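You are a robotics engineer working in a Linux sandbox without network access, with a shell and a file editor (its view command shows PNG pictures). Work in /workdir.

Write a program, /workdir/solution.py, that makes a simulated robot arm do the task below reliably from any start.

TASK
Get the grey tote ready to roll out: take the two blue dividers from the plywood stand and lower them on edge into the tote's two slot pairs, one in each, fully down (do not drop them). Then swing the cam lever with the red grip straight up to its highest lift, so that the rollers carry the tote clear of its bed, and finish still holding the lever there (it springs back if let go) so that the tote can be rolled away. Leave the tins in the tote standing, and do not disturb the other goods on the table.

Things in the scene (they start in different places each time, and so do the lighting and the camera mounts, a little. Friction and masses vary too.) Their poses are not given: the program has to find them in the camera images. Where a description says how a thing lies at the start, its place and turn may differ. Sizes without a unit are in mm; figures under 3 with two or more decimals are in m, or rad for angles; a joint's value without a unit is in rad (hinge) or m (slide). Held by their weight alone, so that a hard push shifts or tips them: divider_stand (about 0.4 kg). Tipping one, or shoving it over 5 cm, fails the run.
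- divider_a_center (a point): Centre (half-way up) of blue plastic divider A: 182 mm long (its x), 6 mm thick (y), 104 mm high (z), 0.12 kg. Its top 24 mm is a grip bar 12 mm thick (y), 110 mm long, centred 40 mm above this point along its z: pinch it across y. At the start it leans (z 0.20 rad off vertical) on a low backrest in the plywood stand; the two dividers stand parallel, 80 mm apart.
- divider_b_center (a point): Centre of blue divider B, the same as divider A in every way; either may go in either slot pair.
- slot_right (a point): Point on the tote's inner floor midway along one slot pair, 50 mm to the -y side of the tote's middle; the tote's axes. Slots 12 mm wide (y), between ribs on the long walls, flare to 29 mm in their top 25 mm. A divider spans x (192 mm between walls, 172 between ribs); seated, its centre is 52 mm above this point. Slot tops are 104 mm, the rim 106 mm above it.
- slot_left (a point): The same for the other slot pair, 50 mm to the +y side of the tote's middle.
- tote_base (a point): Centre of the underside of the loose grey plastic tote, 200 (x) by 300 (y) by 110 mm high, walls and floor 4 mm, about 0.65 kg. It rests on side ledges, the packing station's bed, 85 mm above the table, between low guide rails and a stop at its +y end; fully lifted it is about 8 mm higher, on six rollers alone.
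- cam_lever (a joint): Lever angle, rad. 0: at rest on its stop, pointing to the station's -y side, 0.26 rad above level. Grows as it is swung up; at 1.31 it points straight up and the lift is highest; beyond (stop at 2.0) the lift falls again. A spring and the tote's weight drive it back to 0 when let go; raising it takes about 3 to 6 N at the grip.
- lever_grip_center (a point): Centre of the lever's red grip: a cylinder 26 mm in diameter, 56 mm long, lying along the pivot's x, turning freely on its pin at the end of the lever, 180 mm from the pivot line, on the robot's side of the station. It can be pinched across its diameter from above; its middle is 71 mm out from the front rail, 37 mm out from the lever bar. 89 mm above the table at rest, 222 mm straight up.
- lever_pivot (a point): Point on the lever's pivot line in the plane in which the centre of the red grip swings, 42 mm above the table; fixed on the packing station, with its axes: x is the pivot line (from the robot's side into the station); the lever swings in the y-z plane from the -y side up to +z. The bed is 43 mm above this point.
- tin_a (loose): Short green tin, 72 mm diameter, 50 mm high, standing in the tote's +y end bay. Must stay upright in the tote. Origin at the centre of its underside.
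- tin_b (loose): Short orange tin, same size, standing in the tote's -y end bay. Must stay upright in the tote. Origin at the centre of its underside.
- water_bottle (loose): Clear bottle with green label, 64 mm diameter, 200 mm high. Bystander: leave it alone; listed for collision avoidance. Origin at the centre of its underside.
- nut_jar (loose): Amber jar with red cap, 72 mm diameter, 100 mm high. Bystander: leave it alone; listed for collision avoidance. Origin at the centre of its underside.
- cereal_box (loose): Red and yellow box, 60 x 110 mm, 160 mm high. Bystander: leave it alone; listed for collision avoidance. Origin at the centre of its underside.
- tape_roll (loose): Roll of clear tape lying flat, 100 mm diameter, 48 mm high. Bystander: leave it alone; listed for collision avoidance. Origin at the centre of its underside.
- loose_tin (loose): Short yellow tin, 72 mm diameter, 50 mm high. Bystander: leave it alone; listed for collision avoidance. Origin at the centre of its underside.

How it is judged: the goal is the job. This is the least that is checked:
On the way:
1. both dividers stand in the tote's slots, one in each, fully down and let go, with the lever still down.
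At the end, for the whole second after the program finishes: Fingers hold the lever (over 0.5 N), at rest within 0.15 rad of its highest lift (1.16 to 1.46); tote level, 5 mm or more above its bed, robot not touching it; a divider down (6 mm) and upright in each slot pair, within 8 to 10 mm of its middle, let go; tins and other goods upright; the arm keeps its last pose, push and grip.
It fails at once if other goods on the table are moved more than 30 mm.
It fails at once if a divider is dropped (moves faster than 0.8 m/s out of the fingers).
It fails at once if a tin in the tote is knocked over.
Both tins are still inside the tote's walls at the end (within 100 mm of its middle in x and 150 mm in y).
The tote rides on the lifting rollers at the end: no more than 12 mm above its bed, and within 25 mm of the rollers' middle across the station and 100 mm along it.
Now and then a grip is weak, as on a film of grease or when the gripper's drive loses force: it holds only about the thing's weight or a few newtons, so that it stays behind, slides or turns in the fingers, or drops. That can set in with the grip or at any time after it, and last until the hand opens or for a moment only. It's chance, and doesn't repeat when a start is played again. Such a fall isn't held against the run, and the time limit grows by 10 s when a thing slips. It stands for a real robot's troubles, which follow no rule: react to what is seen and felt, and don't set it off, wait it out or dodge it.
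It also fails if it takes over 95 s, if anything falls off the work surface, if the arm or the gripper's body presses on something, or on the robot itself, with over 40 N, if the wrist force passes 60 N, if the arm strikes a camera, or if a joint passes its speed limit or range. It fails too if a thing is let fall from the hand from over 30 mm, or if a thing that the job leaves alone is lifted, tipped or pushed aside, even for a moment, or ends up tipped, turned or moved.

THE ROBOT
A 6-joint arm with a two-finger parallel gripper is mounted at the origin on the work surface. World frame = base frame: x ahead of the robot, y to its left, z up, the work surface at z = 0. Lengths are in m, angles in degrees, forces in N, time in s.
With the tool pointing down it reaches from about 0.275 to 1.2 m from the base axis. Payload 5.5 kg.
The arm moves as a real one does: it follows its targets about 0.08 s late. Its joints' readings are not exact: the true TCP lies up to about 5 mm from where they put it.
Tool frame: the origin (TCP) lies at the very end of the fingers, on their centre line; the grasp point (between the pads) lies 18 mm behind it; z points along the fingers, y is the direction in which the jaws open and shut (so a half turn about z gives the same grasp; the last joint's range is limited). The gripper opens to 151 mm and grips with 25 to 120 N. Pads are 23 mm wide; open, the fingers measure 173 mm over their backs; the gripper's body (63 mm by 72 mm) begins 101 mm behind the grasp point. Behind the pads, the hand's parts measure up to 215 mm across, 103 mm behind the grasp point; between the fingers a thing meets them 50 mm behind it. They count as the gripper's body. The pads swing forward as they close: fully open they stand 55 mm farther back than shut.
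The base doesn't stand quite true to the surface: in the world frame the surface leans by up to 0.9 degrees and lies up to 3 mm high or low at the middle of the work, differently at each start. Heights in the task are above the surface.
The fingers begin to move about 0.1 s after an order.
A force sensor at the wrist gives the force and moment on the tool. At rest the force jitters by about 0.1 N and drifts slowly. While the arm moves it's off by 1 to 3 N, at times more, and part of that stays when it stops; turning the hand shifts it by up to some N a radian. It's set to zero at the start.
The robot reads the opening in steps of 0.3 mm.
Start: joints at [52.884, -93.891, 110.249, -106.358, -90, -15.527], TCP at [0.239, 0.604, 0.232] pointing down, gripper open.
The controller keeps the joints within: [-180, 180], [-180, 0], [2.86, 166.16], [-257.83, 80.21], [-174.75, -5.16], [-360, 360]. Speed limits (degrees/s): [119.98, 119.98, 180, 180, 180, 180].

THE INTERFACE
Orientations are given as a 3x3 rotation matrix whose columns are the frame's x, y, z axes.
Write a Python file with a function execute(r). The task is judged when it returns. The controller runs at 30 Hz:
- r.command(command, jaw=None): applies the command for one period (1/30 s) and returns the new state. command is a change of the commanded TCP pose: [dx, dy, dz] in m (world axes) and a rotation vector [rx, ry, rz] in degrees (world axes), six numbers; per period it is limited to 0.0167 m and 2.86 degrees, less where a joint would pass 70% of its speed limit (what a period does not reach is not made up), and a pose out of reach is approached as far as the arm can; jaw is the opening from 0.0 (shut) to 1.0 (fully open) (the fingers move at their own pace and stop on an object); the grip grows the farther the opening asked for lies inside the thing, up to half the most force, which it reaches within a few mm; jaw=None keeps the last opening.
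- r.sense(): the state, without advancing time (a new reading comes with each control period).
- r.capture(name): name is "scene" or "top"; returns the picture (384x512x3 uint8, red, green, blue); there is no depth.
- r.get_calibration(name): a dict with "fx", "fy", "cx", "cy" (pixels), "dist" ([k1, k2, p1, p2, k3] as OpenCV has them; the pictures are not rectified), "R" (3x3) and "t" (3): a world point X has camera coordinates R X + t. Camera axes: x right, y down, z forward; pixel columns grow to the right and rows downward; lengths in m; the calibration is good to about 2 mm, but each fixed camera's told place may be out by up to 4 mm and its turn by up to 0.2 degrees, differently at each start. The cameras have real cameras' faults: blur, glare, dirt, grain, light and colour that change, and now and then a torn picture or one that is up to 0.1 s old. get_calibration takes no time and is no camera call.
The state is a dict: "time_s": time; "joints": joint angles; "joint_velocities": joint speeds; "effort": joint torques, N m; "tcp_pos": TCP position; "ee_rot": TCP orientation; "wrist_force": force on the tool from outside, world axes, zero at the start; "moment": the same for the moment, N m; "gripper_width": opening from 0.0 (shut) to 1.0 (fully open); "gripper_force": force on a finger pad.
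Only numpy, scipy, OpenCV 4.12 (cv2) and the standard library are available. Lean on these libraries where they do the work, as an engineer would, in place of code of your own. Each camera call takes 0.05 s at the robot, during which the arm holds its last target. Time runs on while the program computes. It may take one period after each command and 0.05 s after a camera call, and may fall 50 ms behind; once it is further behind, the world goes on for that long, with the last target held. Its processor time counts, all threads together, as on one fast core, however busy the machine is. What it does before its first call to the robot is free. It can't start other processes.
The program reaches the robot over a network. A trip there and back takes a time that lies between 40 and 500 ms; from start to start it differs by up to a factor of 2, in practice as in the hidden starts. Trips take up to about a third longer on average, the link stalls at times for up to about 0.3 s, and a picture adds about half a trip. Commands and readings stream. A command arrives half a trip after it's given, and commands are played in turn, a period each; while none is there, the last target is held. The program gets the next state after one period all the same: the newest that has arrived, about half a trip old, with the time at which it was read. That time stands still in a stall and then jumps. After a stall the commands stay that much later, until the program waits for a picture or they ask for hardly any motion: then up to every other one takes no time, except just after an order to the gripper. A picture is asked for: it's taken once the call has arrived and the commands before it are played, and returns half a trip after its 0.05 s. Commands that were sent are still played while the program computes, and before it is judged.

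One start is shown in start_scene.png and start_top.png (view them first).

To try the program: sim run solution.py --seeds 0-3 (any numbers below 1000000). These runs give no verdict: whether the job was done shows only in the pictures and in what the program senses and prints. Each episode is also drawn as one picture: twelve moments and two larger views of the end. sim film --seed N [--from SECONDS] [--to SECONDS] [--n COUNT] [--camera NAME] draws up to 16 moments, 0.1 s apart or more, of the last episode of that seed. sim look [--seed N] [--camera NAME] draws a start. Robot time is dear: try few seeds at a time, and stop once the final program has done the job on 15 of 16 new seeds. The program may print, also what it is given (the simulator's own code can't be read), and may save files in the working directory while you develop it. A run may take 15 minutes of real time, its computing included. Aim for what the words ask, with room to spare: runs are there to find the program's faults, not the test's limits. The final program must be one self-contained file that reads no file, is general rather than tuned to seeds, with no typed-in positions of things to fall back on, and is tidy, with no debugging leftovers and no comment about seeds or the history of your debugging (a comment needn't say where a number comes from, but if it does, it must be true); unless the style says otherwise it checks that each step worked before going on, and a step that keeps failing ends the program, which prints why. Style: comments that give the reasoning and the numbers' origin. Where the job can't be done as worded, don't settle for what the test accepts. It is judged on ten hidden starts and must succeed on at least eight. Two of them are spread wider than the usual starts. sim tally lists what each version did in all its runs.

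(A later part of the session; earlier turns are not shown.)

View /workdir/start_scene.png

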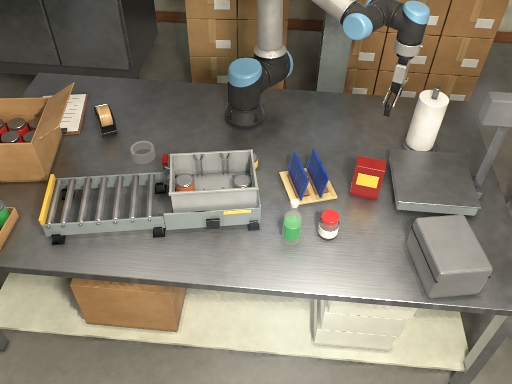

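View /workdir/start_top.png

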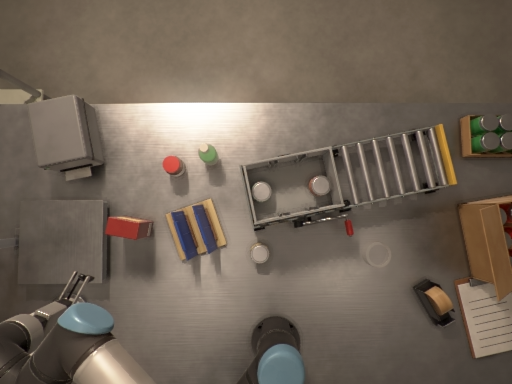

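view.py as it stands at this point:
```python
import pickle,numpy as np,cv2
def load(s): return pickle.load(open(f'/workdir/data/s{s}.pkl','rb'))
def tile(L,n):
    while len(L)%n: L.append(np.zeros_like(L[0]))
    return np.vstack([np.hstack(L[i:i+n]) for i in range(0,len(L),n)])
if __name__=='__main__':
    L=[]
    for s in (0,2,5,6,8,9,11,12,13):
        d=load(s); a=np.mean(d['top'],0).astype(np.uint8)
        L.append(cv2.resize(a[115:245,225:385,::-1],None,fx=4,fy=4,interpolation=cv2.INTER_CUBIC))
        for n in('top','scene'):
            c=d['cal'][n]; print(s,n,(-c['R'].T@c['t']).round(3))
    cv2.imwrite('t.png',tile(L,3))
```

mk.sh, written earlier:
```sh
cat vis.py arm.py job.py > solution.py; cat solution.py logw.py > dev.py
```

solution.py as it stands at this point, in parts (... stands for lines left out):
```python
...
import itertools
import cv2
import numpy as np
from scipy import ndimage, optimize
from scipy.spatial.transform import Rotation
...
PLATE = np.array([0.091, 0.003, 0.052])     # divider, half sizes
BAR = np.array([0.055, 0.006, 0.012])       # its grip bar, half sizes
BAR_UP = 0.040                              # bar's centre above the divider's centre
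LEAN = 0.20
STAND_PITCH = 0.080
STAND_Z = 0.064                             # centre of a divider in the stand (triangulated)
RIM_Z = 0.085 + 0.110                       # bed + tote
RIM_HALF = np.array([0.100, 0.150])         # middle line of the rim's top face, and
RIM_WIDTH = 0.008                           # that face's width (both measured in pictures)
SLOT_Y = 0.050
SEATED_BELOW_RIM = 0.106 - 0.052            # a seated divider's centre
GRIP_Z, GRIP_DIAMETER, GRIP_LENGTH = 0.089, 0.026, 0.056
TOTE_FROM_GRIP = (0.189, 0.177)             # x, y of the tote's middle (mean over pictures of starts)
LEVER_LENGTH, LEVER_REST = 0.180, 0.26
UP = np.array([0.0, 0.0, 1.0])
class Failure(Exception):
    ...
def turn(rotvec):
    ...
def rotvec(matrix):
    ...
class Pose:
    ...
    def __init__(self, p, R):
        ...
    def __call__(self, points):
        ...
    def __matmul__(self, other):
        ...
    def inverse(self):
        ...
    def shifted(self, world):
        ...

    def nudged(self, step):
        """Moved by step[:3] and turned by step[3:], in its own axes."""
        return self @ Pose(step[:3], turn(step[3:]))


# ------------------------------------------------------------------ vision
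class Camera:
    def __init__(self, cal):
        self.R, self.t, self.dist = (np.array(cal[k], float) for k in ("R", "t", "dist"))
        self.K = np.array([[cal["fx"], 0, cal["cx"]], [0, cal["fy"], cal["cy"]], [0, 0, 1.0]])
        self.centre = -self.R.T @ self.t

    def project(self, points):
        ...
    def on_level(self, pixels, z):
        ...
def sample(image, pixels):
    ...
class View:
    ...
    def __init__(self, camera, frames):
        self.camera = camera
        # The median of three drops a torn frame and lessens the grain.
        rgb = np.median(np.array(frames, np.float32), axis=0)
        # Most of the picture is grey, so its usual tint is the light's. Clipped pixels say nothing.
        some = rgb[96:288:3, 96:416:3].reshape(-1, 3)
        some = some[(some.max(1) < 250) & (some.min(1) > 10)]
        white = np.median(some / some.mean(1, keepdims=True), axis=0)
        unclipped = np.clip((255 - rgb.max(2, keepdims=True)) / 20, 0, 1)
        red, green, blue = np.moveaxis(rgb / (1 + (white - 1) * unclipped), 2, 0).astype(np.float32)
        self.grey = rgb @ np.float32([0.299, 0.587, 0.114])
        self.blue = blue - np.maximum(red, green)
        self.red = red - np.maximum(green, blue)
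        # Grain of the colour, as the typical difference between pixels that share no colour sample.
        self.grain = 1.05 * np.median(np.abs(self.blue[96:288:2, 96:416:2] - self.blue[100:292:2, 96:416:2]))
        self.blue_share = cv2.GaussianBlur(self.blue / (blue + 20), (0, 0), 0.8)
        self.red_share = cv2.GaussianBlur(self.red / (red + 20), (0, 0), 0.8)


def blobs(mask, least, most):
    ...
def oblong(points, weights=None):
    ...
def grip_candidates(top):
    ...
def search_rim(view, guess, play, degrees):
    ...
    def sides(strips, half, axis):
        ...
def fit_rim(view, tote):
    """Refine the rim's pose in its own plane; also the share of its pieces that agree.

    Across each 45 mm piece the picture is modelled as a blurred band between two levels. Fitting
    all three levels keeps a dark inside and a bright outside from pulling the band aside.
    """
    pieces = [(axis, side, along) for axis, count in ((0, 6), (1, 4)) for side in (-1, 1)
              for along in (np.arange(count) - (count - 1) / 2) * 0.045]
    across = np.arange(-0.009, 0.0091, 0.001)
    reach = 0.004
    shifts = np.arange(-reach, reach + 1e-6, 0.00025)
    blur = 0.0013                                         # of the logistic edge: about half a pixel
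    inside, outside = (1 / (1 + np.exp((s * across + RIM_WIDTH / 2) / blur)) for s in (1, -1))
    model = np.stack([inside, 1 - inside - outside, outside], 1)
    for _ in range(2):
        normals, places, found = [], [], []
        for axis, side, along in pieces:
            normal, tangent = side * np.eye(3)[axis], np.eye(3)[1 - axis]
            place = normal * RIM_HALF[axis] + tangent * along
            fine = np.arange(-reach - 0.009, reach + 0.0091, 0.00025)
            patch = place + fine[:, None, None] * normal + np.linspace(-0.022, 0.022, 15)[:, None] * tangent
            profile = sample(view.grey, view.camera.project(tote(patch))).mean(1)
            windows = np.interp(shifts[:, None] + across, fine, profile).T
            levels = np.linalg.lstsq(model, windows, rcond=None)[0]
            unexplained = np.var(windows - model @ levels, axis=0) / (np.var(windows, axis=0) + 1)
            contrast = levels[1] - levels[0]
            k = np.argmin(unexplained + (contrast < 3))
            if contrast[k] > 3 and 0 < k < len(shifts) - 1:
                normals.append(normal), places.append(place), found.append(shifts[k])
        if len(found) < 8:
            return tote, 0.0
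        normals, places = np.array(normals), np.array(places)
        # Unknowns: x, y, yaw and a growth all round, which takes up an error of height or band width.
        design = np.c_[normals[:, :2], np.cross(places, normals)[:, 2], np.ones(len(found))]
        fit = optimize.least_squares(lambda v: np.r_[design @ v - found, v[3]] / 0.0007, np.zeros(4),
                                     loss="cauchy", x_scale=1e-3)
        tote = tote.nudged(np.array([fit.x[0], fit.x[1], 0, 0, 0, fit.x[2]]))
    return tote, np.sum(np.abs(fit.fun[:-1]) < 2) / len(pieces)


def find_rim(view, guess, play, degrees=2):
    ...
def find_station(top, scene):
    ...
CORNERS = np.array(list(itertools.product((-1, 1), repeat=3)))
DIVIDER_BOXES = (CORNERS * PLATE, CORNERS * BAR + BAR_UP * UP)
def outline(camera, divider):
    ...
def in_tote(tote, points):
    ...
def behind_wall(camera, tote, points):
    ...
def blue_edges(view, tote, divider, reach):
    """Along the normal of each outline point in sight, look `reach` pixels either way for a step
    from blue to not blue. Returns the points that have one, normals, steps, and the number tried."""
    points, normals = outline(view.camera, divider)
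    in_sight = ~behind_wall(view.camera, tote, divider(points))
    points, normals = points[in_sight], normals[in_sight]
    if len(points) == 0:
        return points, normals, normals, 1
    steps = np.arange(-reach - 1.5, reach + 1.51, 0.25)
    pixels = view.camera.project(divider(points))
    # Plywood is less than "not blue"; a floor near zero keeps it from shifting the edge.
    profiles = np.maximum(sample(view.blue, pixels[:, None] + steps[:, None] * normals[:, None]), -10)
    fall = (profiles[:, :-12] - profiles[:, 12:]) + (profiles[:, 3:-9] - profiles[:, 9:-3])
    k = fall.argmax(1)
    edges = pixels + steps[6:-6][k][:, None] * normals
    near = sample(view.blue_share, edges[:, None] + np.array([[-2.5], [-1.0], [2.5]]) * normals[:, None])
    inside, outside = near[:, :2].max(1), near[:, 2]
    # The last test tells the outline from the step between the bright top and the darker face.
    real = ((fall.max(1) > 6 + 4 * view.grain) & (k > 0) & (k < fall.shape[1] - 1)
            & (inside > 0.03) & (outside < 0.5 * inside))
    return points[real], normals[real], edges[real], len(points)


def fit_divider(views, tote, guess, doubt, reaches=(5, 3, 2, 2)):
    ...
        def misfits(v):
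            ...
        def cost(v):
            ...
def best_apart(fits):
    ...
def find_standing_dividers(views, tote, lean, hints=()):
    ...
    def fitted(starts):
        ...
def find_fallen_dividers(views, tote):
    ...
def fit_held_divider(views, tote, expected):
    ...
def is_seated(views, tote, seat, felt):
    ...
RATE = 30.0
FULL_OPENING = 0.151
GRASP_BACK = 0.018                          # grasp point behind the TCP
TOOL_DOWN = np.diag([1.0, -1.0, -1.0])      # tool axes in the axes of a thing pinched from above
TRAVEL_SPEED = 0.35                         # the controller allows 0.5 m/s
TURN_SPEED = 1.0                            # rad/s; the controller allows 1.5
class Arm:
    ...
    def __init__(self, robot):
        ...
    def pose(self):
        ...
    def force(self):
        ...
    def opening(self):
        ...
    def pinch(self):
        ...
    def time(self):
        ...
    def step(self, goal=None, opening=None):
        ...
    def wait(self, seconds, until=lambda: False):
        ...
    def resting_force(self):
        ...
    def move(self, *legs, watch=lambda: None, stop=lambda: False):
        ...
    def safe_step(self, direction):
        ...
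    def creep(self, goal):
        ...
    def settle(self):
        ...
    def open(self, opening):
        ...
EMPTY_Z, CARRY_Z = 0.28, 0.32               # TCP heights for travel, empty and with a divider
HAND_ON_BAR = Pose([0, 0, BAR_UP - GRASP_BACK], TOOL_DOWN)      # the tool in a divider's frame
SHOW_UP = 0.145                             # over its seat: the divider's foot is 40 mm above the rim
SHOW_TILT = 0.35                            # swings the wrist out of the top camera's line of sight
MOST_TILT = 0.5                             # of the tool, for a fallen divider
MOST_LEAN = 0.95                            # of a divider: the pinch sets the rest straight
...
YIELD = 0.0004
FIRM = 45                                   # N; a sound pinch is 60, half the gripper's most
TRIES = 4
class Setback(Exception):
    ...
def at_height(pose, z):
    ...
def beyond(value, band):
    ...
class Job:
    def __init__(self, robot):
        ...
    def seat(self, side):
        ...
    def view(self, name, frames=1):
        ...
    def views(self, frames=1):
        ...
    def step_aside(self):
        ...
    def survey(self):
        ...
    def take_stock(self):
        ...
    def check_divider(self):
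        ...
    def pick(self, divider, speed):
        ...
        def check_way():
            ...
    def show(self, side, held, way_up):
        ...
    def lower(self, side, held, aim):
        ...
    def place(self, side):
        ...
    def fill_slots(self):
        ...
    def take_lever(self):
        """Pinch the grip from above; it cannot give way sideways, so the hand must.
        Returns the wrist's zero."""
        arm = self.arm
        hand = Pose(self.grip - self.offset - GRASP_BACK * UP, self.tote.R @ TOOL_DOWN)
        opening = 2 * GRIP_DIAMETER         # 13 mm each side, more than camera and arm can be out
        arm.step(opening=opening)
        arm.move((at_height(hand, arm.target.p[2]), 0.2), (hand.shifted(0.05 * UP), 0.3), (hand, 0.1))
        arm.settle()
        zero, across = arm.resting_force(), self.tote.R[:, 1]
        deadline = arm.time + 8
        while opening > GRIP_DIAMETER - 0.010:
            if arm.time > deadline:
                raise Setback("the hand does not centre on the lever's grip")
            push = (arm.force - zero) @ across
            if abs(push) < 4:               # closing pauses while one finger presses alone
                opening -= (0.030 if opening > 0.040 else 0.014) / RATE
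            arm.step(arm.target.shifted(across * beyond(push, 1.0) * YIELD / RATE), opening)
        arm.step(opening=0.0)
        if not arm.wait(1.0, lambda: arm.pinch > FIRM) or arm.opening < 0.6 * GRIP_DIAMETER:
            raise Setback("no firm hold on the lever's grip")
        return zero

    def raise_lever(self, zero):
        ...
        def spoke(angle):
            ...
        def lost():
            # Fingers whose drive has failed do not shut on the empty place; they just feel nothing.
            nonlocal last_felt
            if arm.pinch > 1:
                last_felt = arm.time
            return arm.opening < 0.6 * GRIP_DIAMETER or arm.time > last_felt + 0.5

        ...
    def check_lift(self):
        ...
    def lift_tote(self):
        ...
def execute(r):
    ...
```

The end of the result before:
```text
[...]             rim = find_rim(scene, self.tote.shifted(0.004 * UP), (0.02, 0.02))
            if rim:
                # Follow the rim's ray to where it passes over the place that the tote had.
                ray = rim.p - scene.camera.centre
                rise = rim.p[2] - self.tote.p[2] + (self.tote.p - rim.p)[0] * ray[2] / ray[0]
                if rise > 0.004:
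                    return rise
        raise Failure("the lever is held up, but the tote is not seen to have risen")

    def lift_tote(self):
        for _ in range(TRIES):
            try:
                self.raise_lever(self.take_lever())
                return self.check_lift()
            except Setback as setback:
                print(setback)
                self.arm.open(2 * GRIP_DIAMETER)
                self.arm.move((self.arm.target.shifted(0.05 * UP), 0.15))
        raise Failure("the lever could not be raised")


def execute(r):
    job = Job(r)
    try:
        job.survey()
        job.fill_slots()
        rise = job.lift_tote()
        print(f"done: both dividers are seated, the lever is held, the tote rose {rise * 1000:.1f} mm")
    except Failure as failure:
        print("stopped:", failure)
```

```bash
cd /workdir; python3 - <<'E'
def rp(a,b):
    global s
    assert s.count(a)==1,a
    s=s.replace(a,b)
s=open('vis.py').read()
rp("                normals.append(normal), places.append(place), found.append(shifts[k])\n","                normals.append(normal)\n                places.append(place)\n                found.append(shifts[k])\n")
rp("        # Grain of the colour, as the typical difference between pixels that share no colour sample.\n","        # Grain of the colour, from pixels 4 rows apart; 1.05 turns a median difference into a sigma.\n")
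rp("class Camera:","# Limits on scores and shares lie below what true fits reached in recorded pictures: a rim scores\n# about 0.8, and a divider's outline shares sum to 1 or more over the two cameras.\nclass Camera:")
rp("    fall = (profiles[:, :-12]","    # The fall in blueness over 3 pixels plus that over 1.5, at each quarter pixel.\n    fall = (profiles[:, :-12]")
open('vis.py','w').write(s)
s=open('job.py').read()
rp("# 13 mm each side, more than camera and arm can be out","# 13 mm each side; the error left after the offset is a few mm")
rp("# Fingers whose drive has failed do not shut on the empty place; they just feel nothing.","# Fingers whose drive has failed may not shut on the empty place, but just feel nothing.")
open('job.py','w').write(s)
E
sh mk.sh; sed -n 345,400p solution.py >/dev/null; sim run solution.py --seeds 200-207 --film | sed 's/peaks.*: {/{/' | grep -v printed | cut -c1-150
```

```text
seed 200: ran (61.59 s, 0.91 s of it while the program computed)
  {'wrist_N': 31.67, 'joint_speed': 0.46}
    done: both dividers are seated, the lever is held, the tote rose 7.2 mm
seed 201: ran (57.08 s, 0.58 s of it while the program computed)
  {'wrist_N': 29.63, 'joint_speed': 0.48}
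    done: both dividers are seated, the lever is held, the tote rose 10.8 mm
seed 202: ran (61.13 s, 0.88 s of it while the program computed)
  {'wrist_N': 31.14, 'joint_speed': 0.47}
    done: both dividers are seated, the lever is held, the tote rose 7.4 mm
seed 203: ran (67.51 s, 0.88 s of it while the program computed)
  {'wrist_N': 32.66, 'joint_speed': 0.51}
    the grip went weak; setting the divider back
    the grip went weak; setting the divider back
    done: both dividers are seated, the lever is held, the tote rose 7.6 mm
seed 204: ran (57.59 s, 0.82 s of it while the program computed)
  {'wrist_N': 35.85, 'joint_speed': 0.47}
    done: both dividers are seated, the lever is held, the tote rose 7.5 mm
seed 205: ran (55.9 s, 0.79 s of it while the program computed)
  {'wrist_N': 30.14, 'joint_speed': 0.46}
    done: both dividers are seated, the lever is held, the tote rose 7.7 mm
seed 206: ran (60.68 s, 1.01 s of it while the program computed)
  {'wrist_N': 34.23, 'joint_speed': 0.49}
    the grip went weak; setting the divider back
    done: both dividers are seated, the lever is held, the tote rose 7.4 mm
seed 207: ran (66.57 s, 0.63 s of it while the program computed)
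  {'wrist_N': 40.52, 'joint_speed': 0.51}
    the grip went weak; setting the divider back
    done: both dividers are seated, the lever is held, the tote rose 7.1 mm
seed 200 drawn, picture: /workdir/pics/film_77_200.png
seed 201 drawn, picture: /workdir/pics/film_77_201.png
seed 202 drawn, picture: /workdir/pics/film_77_202.png
seed 203 drawn, picture: /workdir/pics/film_77_203.png
seed 204 drawn, picture: /workdir/pics/film_77_204.png
seed 205 drawn, picture: /workdir/pics/film_77_205.png
seed 206 drawn, picture: /workdir/pics/film_77_206.png
seed 207 drawn, picture: /workdir/pics/film_77_207.png
8 run
```

```bash
cd /workdir; sim run solution.py --seeds 208-215 --film | sed 's/peaks.*: {/{/' | grep -v "printed\|drawn" | cut -c1-150; python3 - <<'E'
import cv2,glob
from view import tile
T=[]
for s in range(200,216):
    f=sorted(glob.glob(f'pics/film_*_{s}.png'))[-1]; im=cv2.imread(f)[675:]
    a=cv2.resize(im[120:290,240:460],None,fx=1.5,fy=1.5,interpolation=cv2.INTER_CUBIC); b=cv2.resize(im[130:300,740:960],None,fx=1.5,fy=1.5,interpolation=cv2.INTER_CUBIC)
    cv2.putText(a,str(s),(4,16),0,.6,(0,255,255),2); T+=[a,b]
cv2.imwrite('t.png',tile(T,6))
E
```

View /workdir/t.png

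```text
seed 208: ran (59.32 s, 0.76 s of it while the program computed)
  {'wrist_N': 35.49, 'joint_speed': 0.5}
    done: both dividers are seated, the lever is held, the tote rose 6.7 mm
seed 209: ran (64.26 s, 0.94 s of it while the program computed)
  {'wrist_N': 32.75, 'joint_speed': 0.46}
    the grip went weak; setting the divider back
    done: both dividers are seated, the lever is held, the tote rose 7.7 mm
seed 210: ran (58.41 s, 0.41 s of it while the program computed)
  {'wrist_N': 31.96, 'joint_speed': 0.48}
    done: both dividers are seated, the lever is held, the tote rose 8.0 mm
seed 211: ran (64.16 s, 0.59 s of it while the program computed)
  {'wrist_N': 34.79, 'joint_speed': 0.47}
    done: both dividers are seated, the lever is held, the tote rose 6.4 mm
seed 212: ran (62.29 s, 0.53 s of it while the program computed)
  {'wrist_N': 21.56, 'joint_speed': 0.43}
    done: both dividers are seated, the lever is held, the tote rose 7.7 mm
seed 213: ran (59.79 s, 1.05 s of it while the program computed)
  {'wrist_N': 32.68, 'joint_speed': 0.44}
    done: both dividers are seated, the lever is held, the tote rose 7.8 mm
seed 214: ran (59.69 s, 0.99 s of it while the program computed)
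  {'wrist_N': 34.77, 'joint_speed': 0.5}
    done: both dividers are seated, the lever is held, the tote rose 7.6 mm
seed 215: ran (59.52 s, 1.09 s of it while the program computed)
  {'wrist_N': 26.51, 'joint_speed': 0.43}
    done: both dividers are seated, the lever is held, the tote rose 6.2 mm
8 run
```

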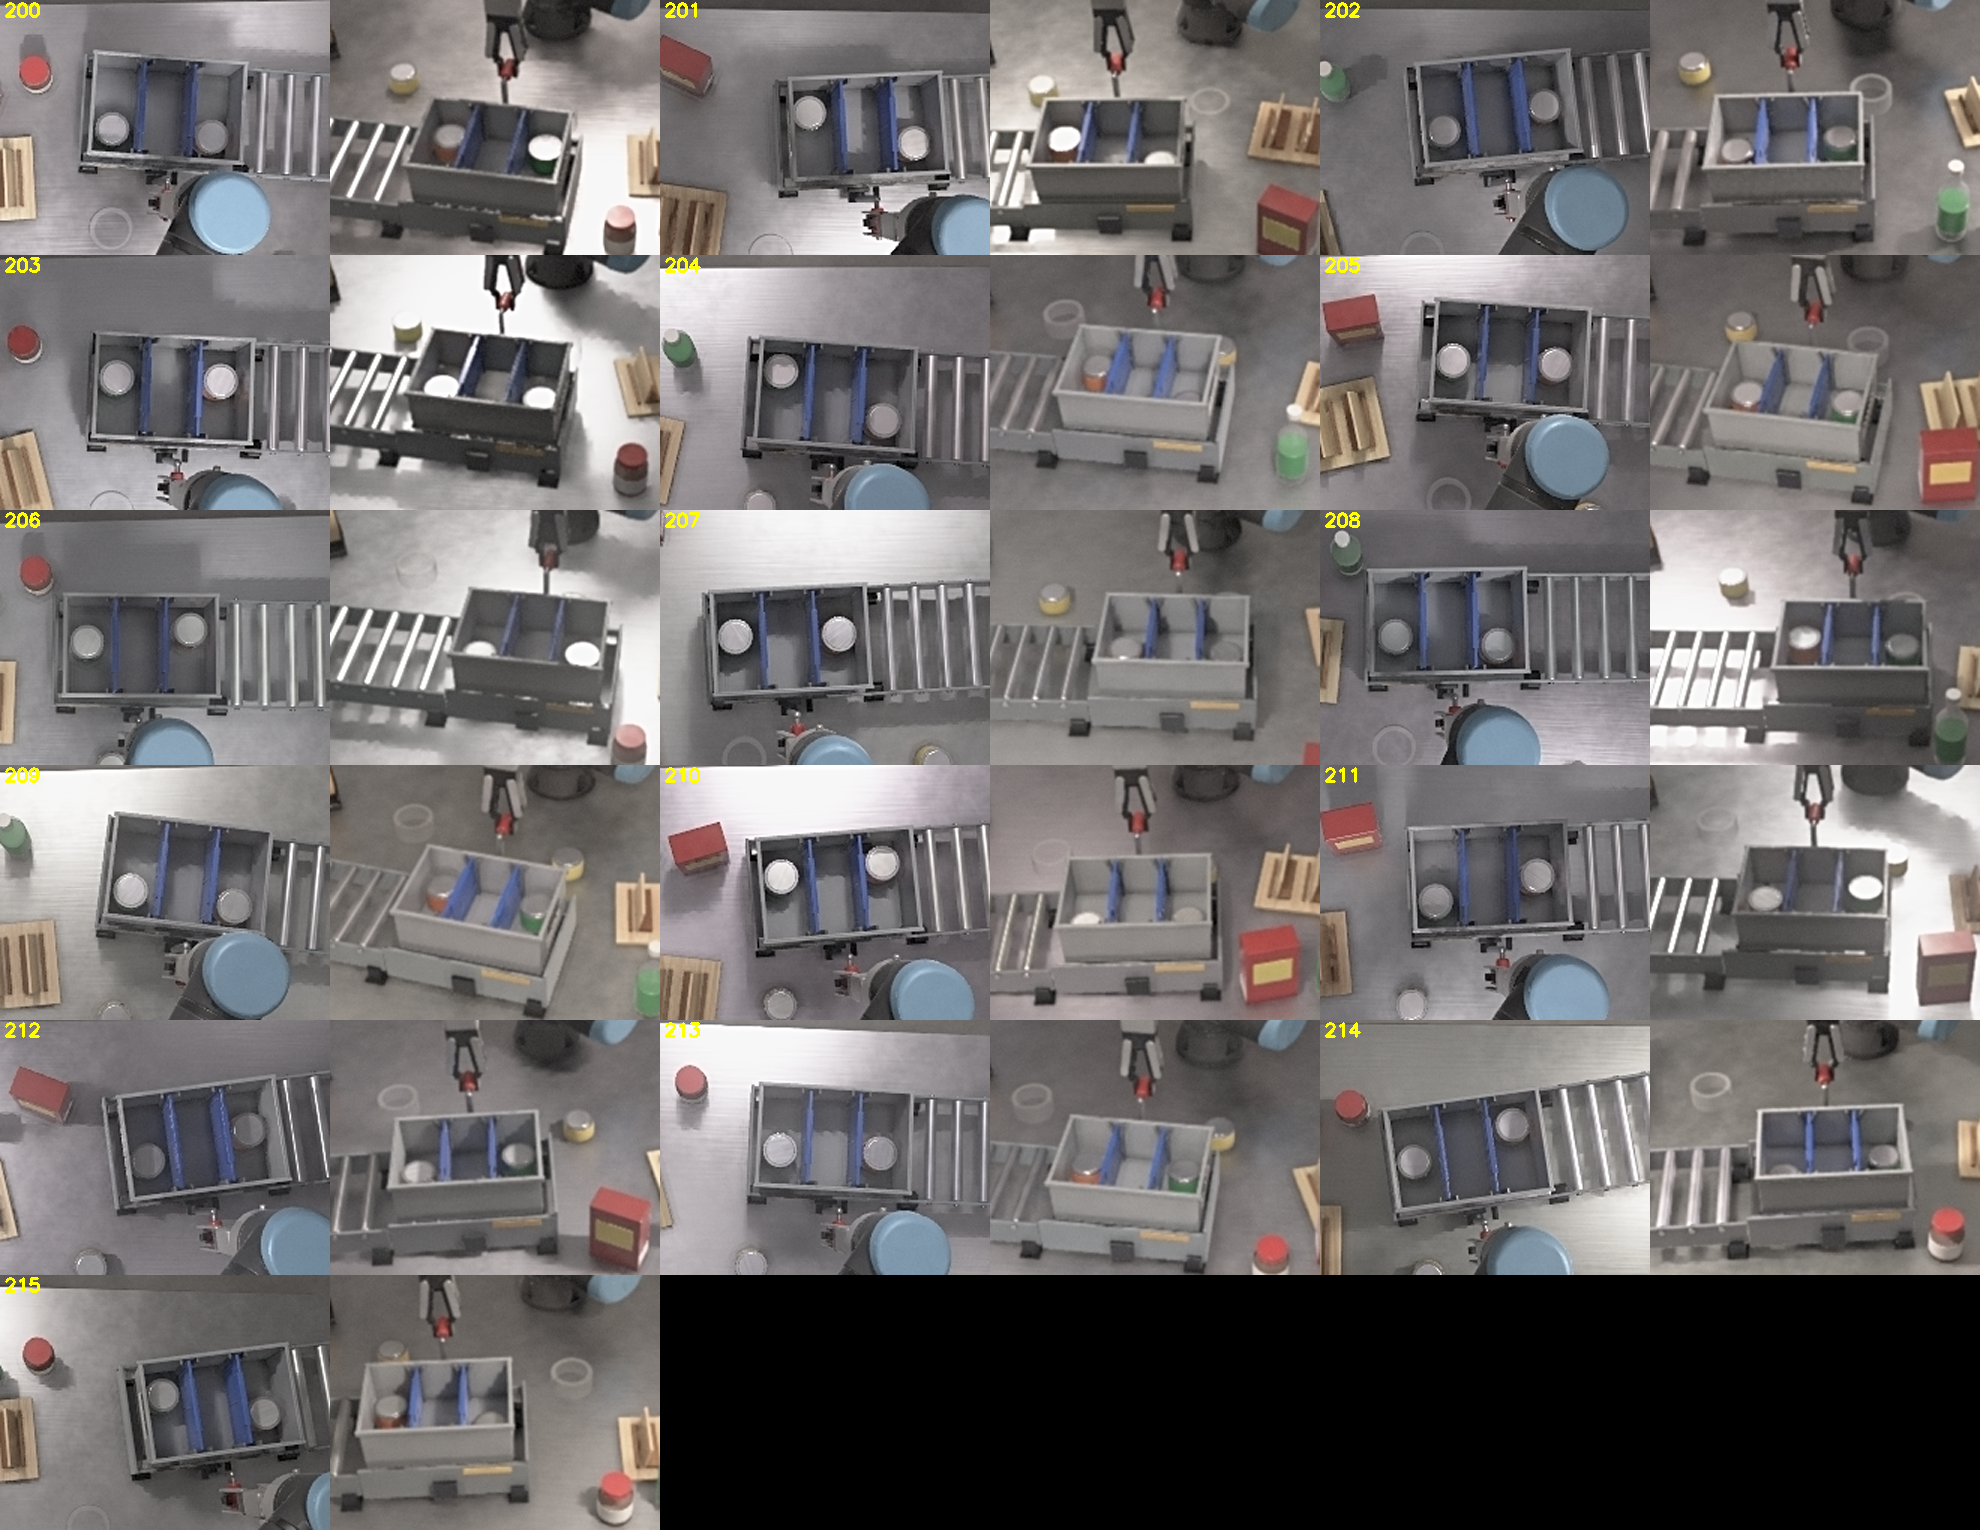

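```bash
cd /workdir; sim film --seed 215 --from 52 --to 59.5 --n 8 --camera top; for s in $(seq 200 215); do sim film --seed $s --from 0 --to 95 --n 2 --camera top; done | tail -3; ls -t pics | head -3; python3 -c "
import cv2,glob,os
f=sorted(glob.glob('pics/part*'),key=os.path.getmtime); print(f[-17],cv2.imread(f[-17]).shape,cv2.imread(f[-1]).shape)"
```

```text
picture: /workdir/pics/part_2_215.png
picture: /workdir/pics/part_16_213.png
picture: /workdir/pics/part_17_214.png
picture: /workdir/pics/part_18_215.png
part_18_215.png
part_17_214.png
part_16_213.png
pics/part_2_215.png (900, 1200, 3) (450, 1200, 3)
```

```bash
cd /workdir; python3 -c "
import cv2,glob,numpy as np
from view import tile
T=[]
for k,s in enumerate(range(200,216)):
    im=cv2.imread(f'pics/part_{k+3}_{s}.png'); a,b=(cv2.cvtColor(x,cv2.COLOR_BGR2GRAY)[120:350,100:520] for x in(im[:,:600],im[:,600:]))
    o=cv2.resize(np.dstack([b,b,a]),None,fx=1.15,fy=1.15); cv2.putText(o,str(s),(4,16),0,.6,(0,255,255),2); T.append(o)
cv2.imwrite('t.png',tile(T,4))"
```

View /workdir/t.png

View /workdir/pics/part_2_215.png

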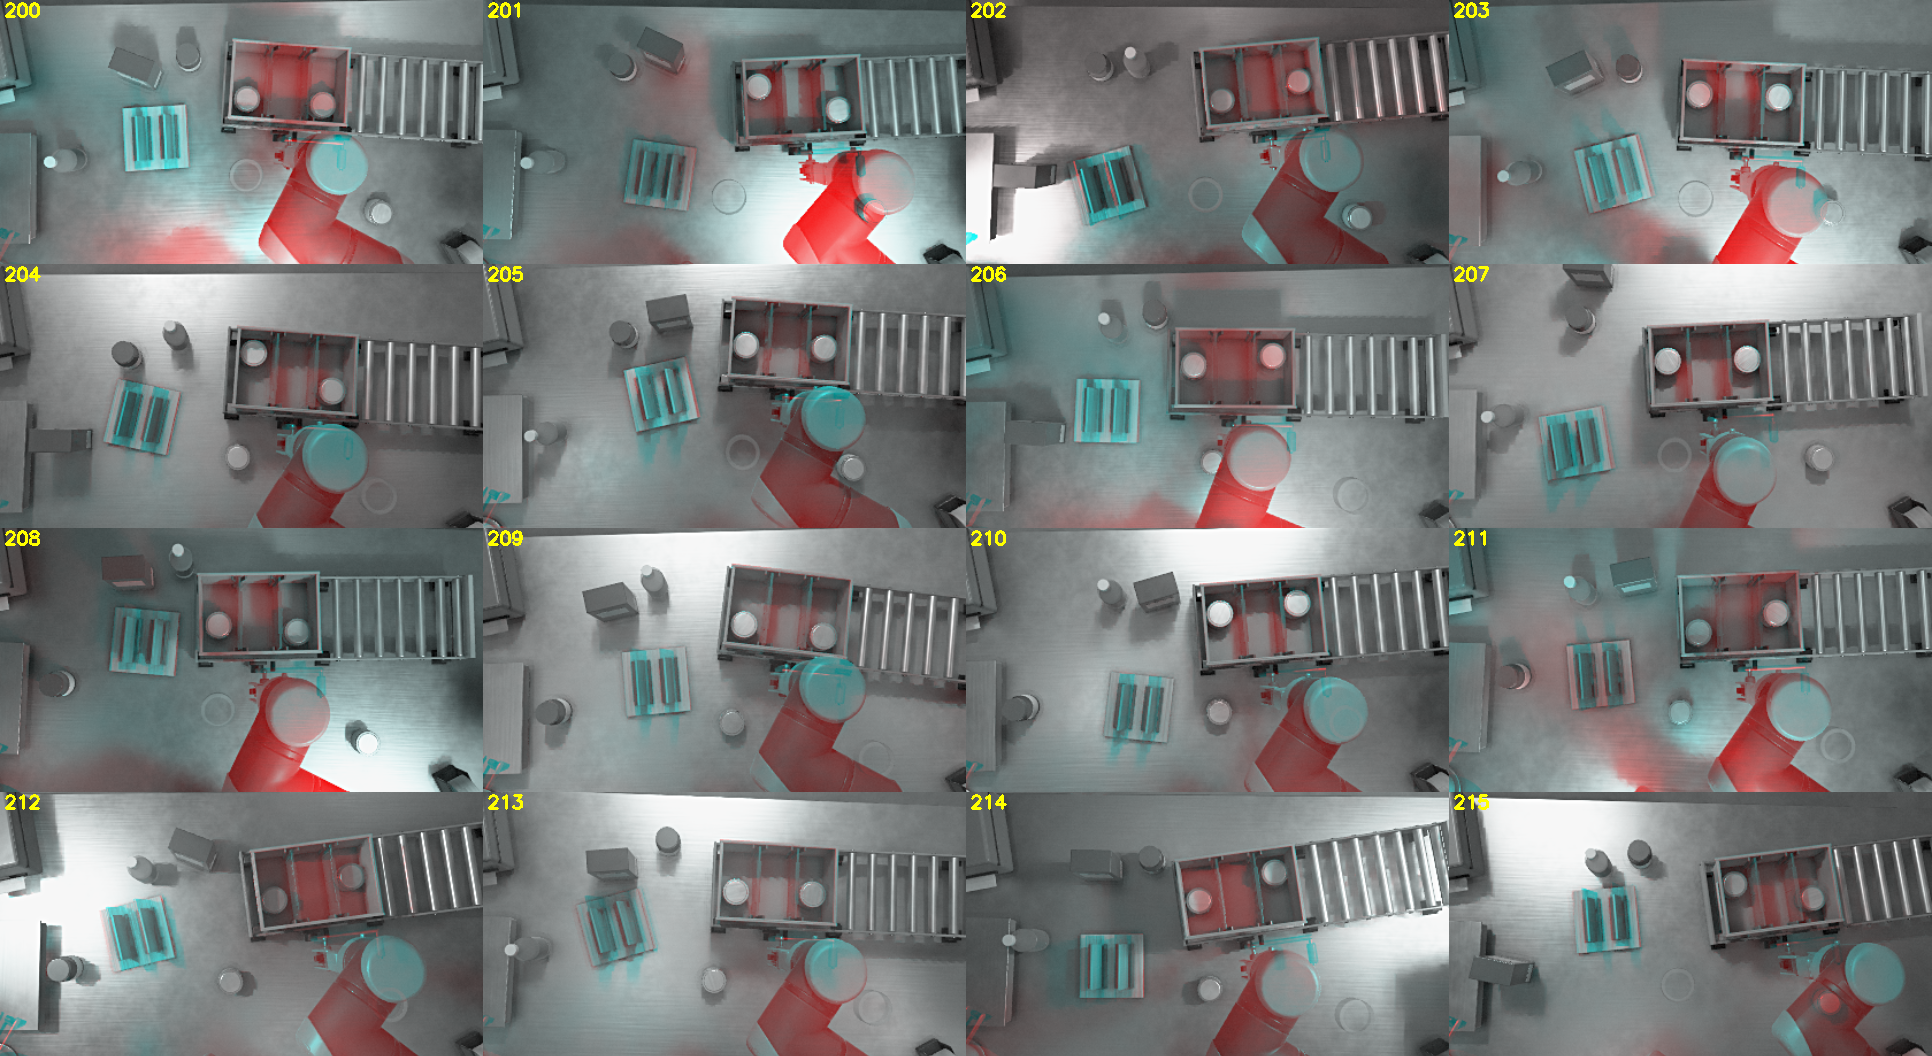

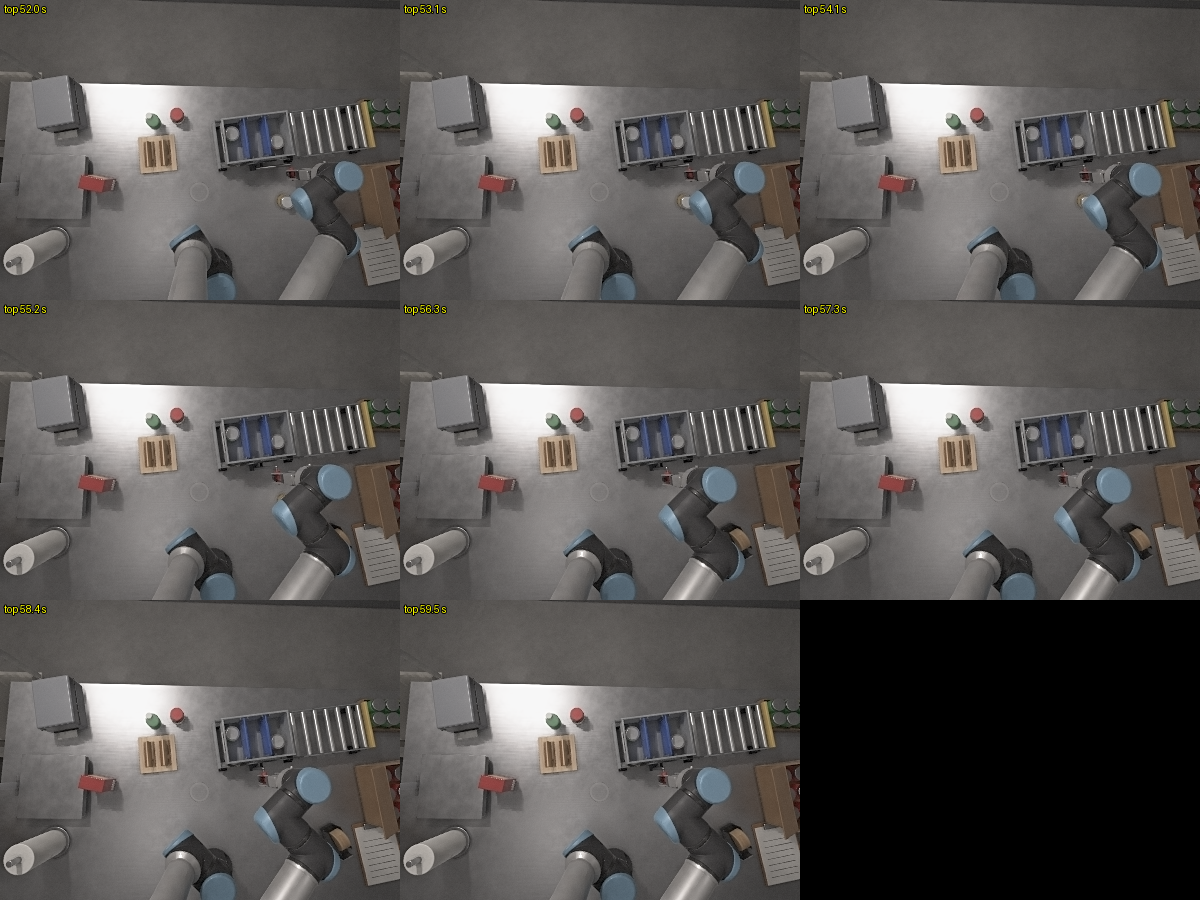

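```bash
cd /workdir; sim tally solution.py | tail -25 | cut -c1-200; mkdir -p dev; for f in *.py *.sh o.txt t.png s.png data logs; do [ $f != solution.py ] && mv $f dev/; done; rm -rf __pycache__; ls; grep -n -i "seed\|print(" solution.py; wc -l solution.py
```

```text
versions 1-1: 2 runs
version 2, grab.py: 18 runs, on seeds 2-19; peak wrist force 0 N, highest fall 0 mm, largest shift of a thing to be left alone 0 mm
version 3, dev.py: 2 runs, on seeds 3-4; peak wrist force 23 N, highest fall 0 mm, largest shift of a thing to be left alone 3 mm
version 4, dev.py: 3 runs, on seeds 0-2; peak wrist force 29 N, highest fall 0 mm, largest shift of a thing to be left alone 12 mm
version 5, dev.py: 8 runs, on seeds 5-12; peak wrist force 0 N, highest fall 0 mm, largest shift of a thing to be left alone 0 mm
version 6, dev.py: 8 runs, on seeds 20-27; peak wrist force 32 N, highest fall 0 mm, largest shift of a thing to be left alone 36 mm
version 7, devd.py: 12 runs, on seeds 30-41; peak wrist force 18 N, highest fall 114 mm, largest shift of a thing to be left alone 6 mm
version 8, devd.py: 3 runs, on seeds 31,35,39; peak wrist force 55 N, highest fall 33 mm, largest shift of a thing to be left alone 8 mm
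version 9, dev.py: 2 runs, on seeds 26,32; peak wrist force 31 N, highest fall 0 mm, largest shift of a thing to be left alone 12 mm
version 10, dev.py: 8 runs, on seeds 100-107; peak wrist force 36 N, highest fall 0 mm, largest shift of a thing to be left alone 19 mm
version 11, devd.py: 2 runs, on seeds 42-43; peak wrist force 30 N, highest fall 0 mm, largest shift of a thing to be left alone 11 mm
version 12, devd.py: 1 runs, on seeds 44; peak wrist force 11 N, highest fall 0 mm, largest shift of a thing to be left alone 0 mm
version 13, solution.py as it stands: 16 runs, on seeds 200-215; peak wrist force 40 N, highest fall 0 mm, largest shift of a thing to be left alone 12 mm
dev
pics
solution.py
start_scene.png
start_top.png
675:                print("the grip went weak; setting the divider back")
746:            print(f"the divider stopped {height * 1000:.0f} mm above its seat; measuring again")
764:                print(setback)
855:                print(setback)
867:        print(f"done: both dividers are seated, the lever is held, the tote rose {rise * 1000:.1f} mm")
869:        print("stopped:", failure)
869 solution.py
```

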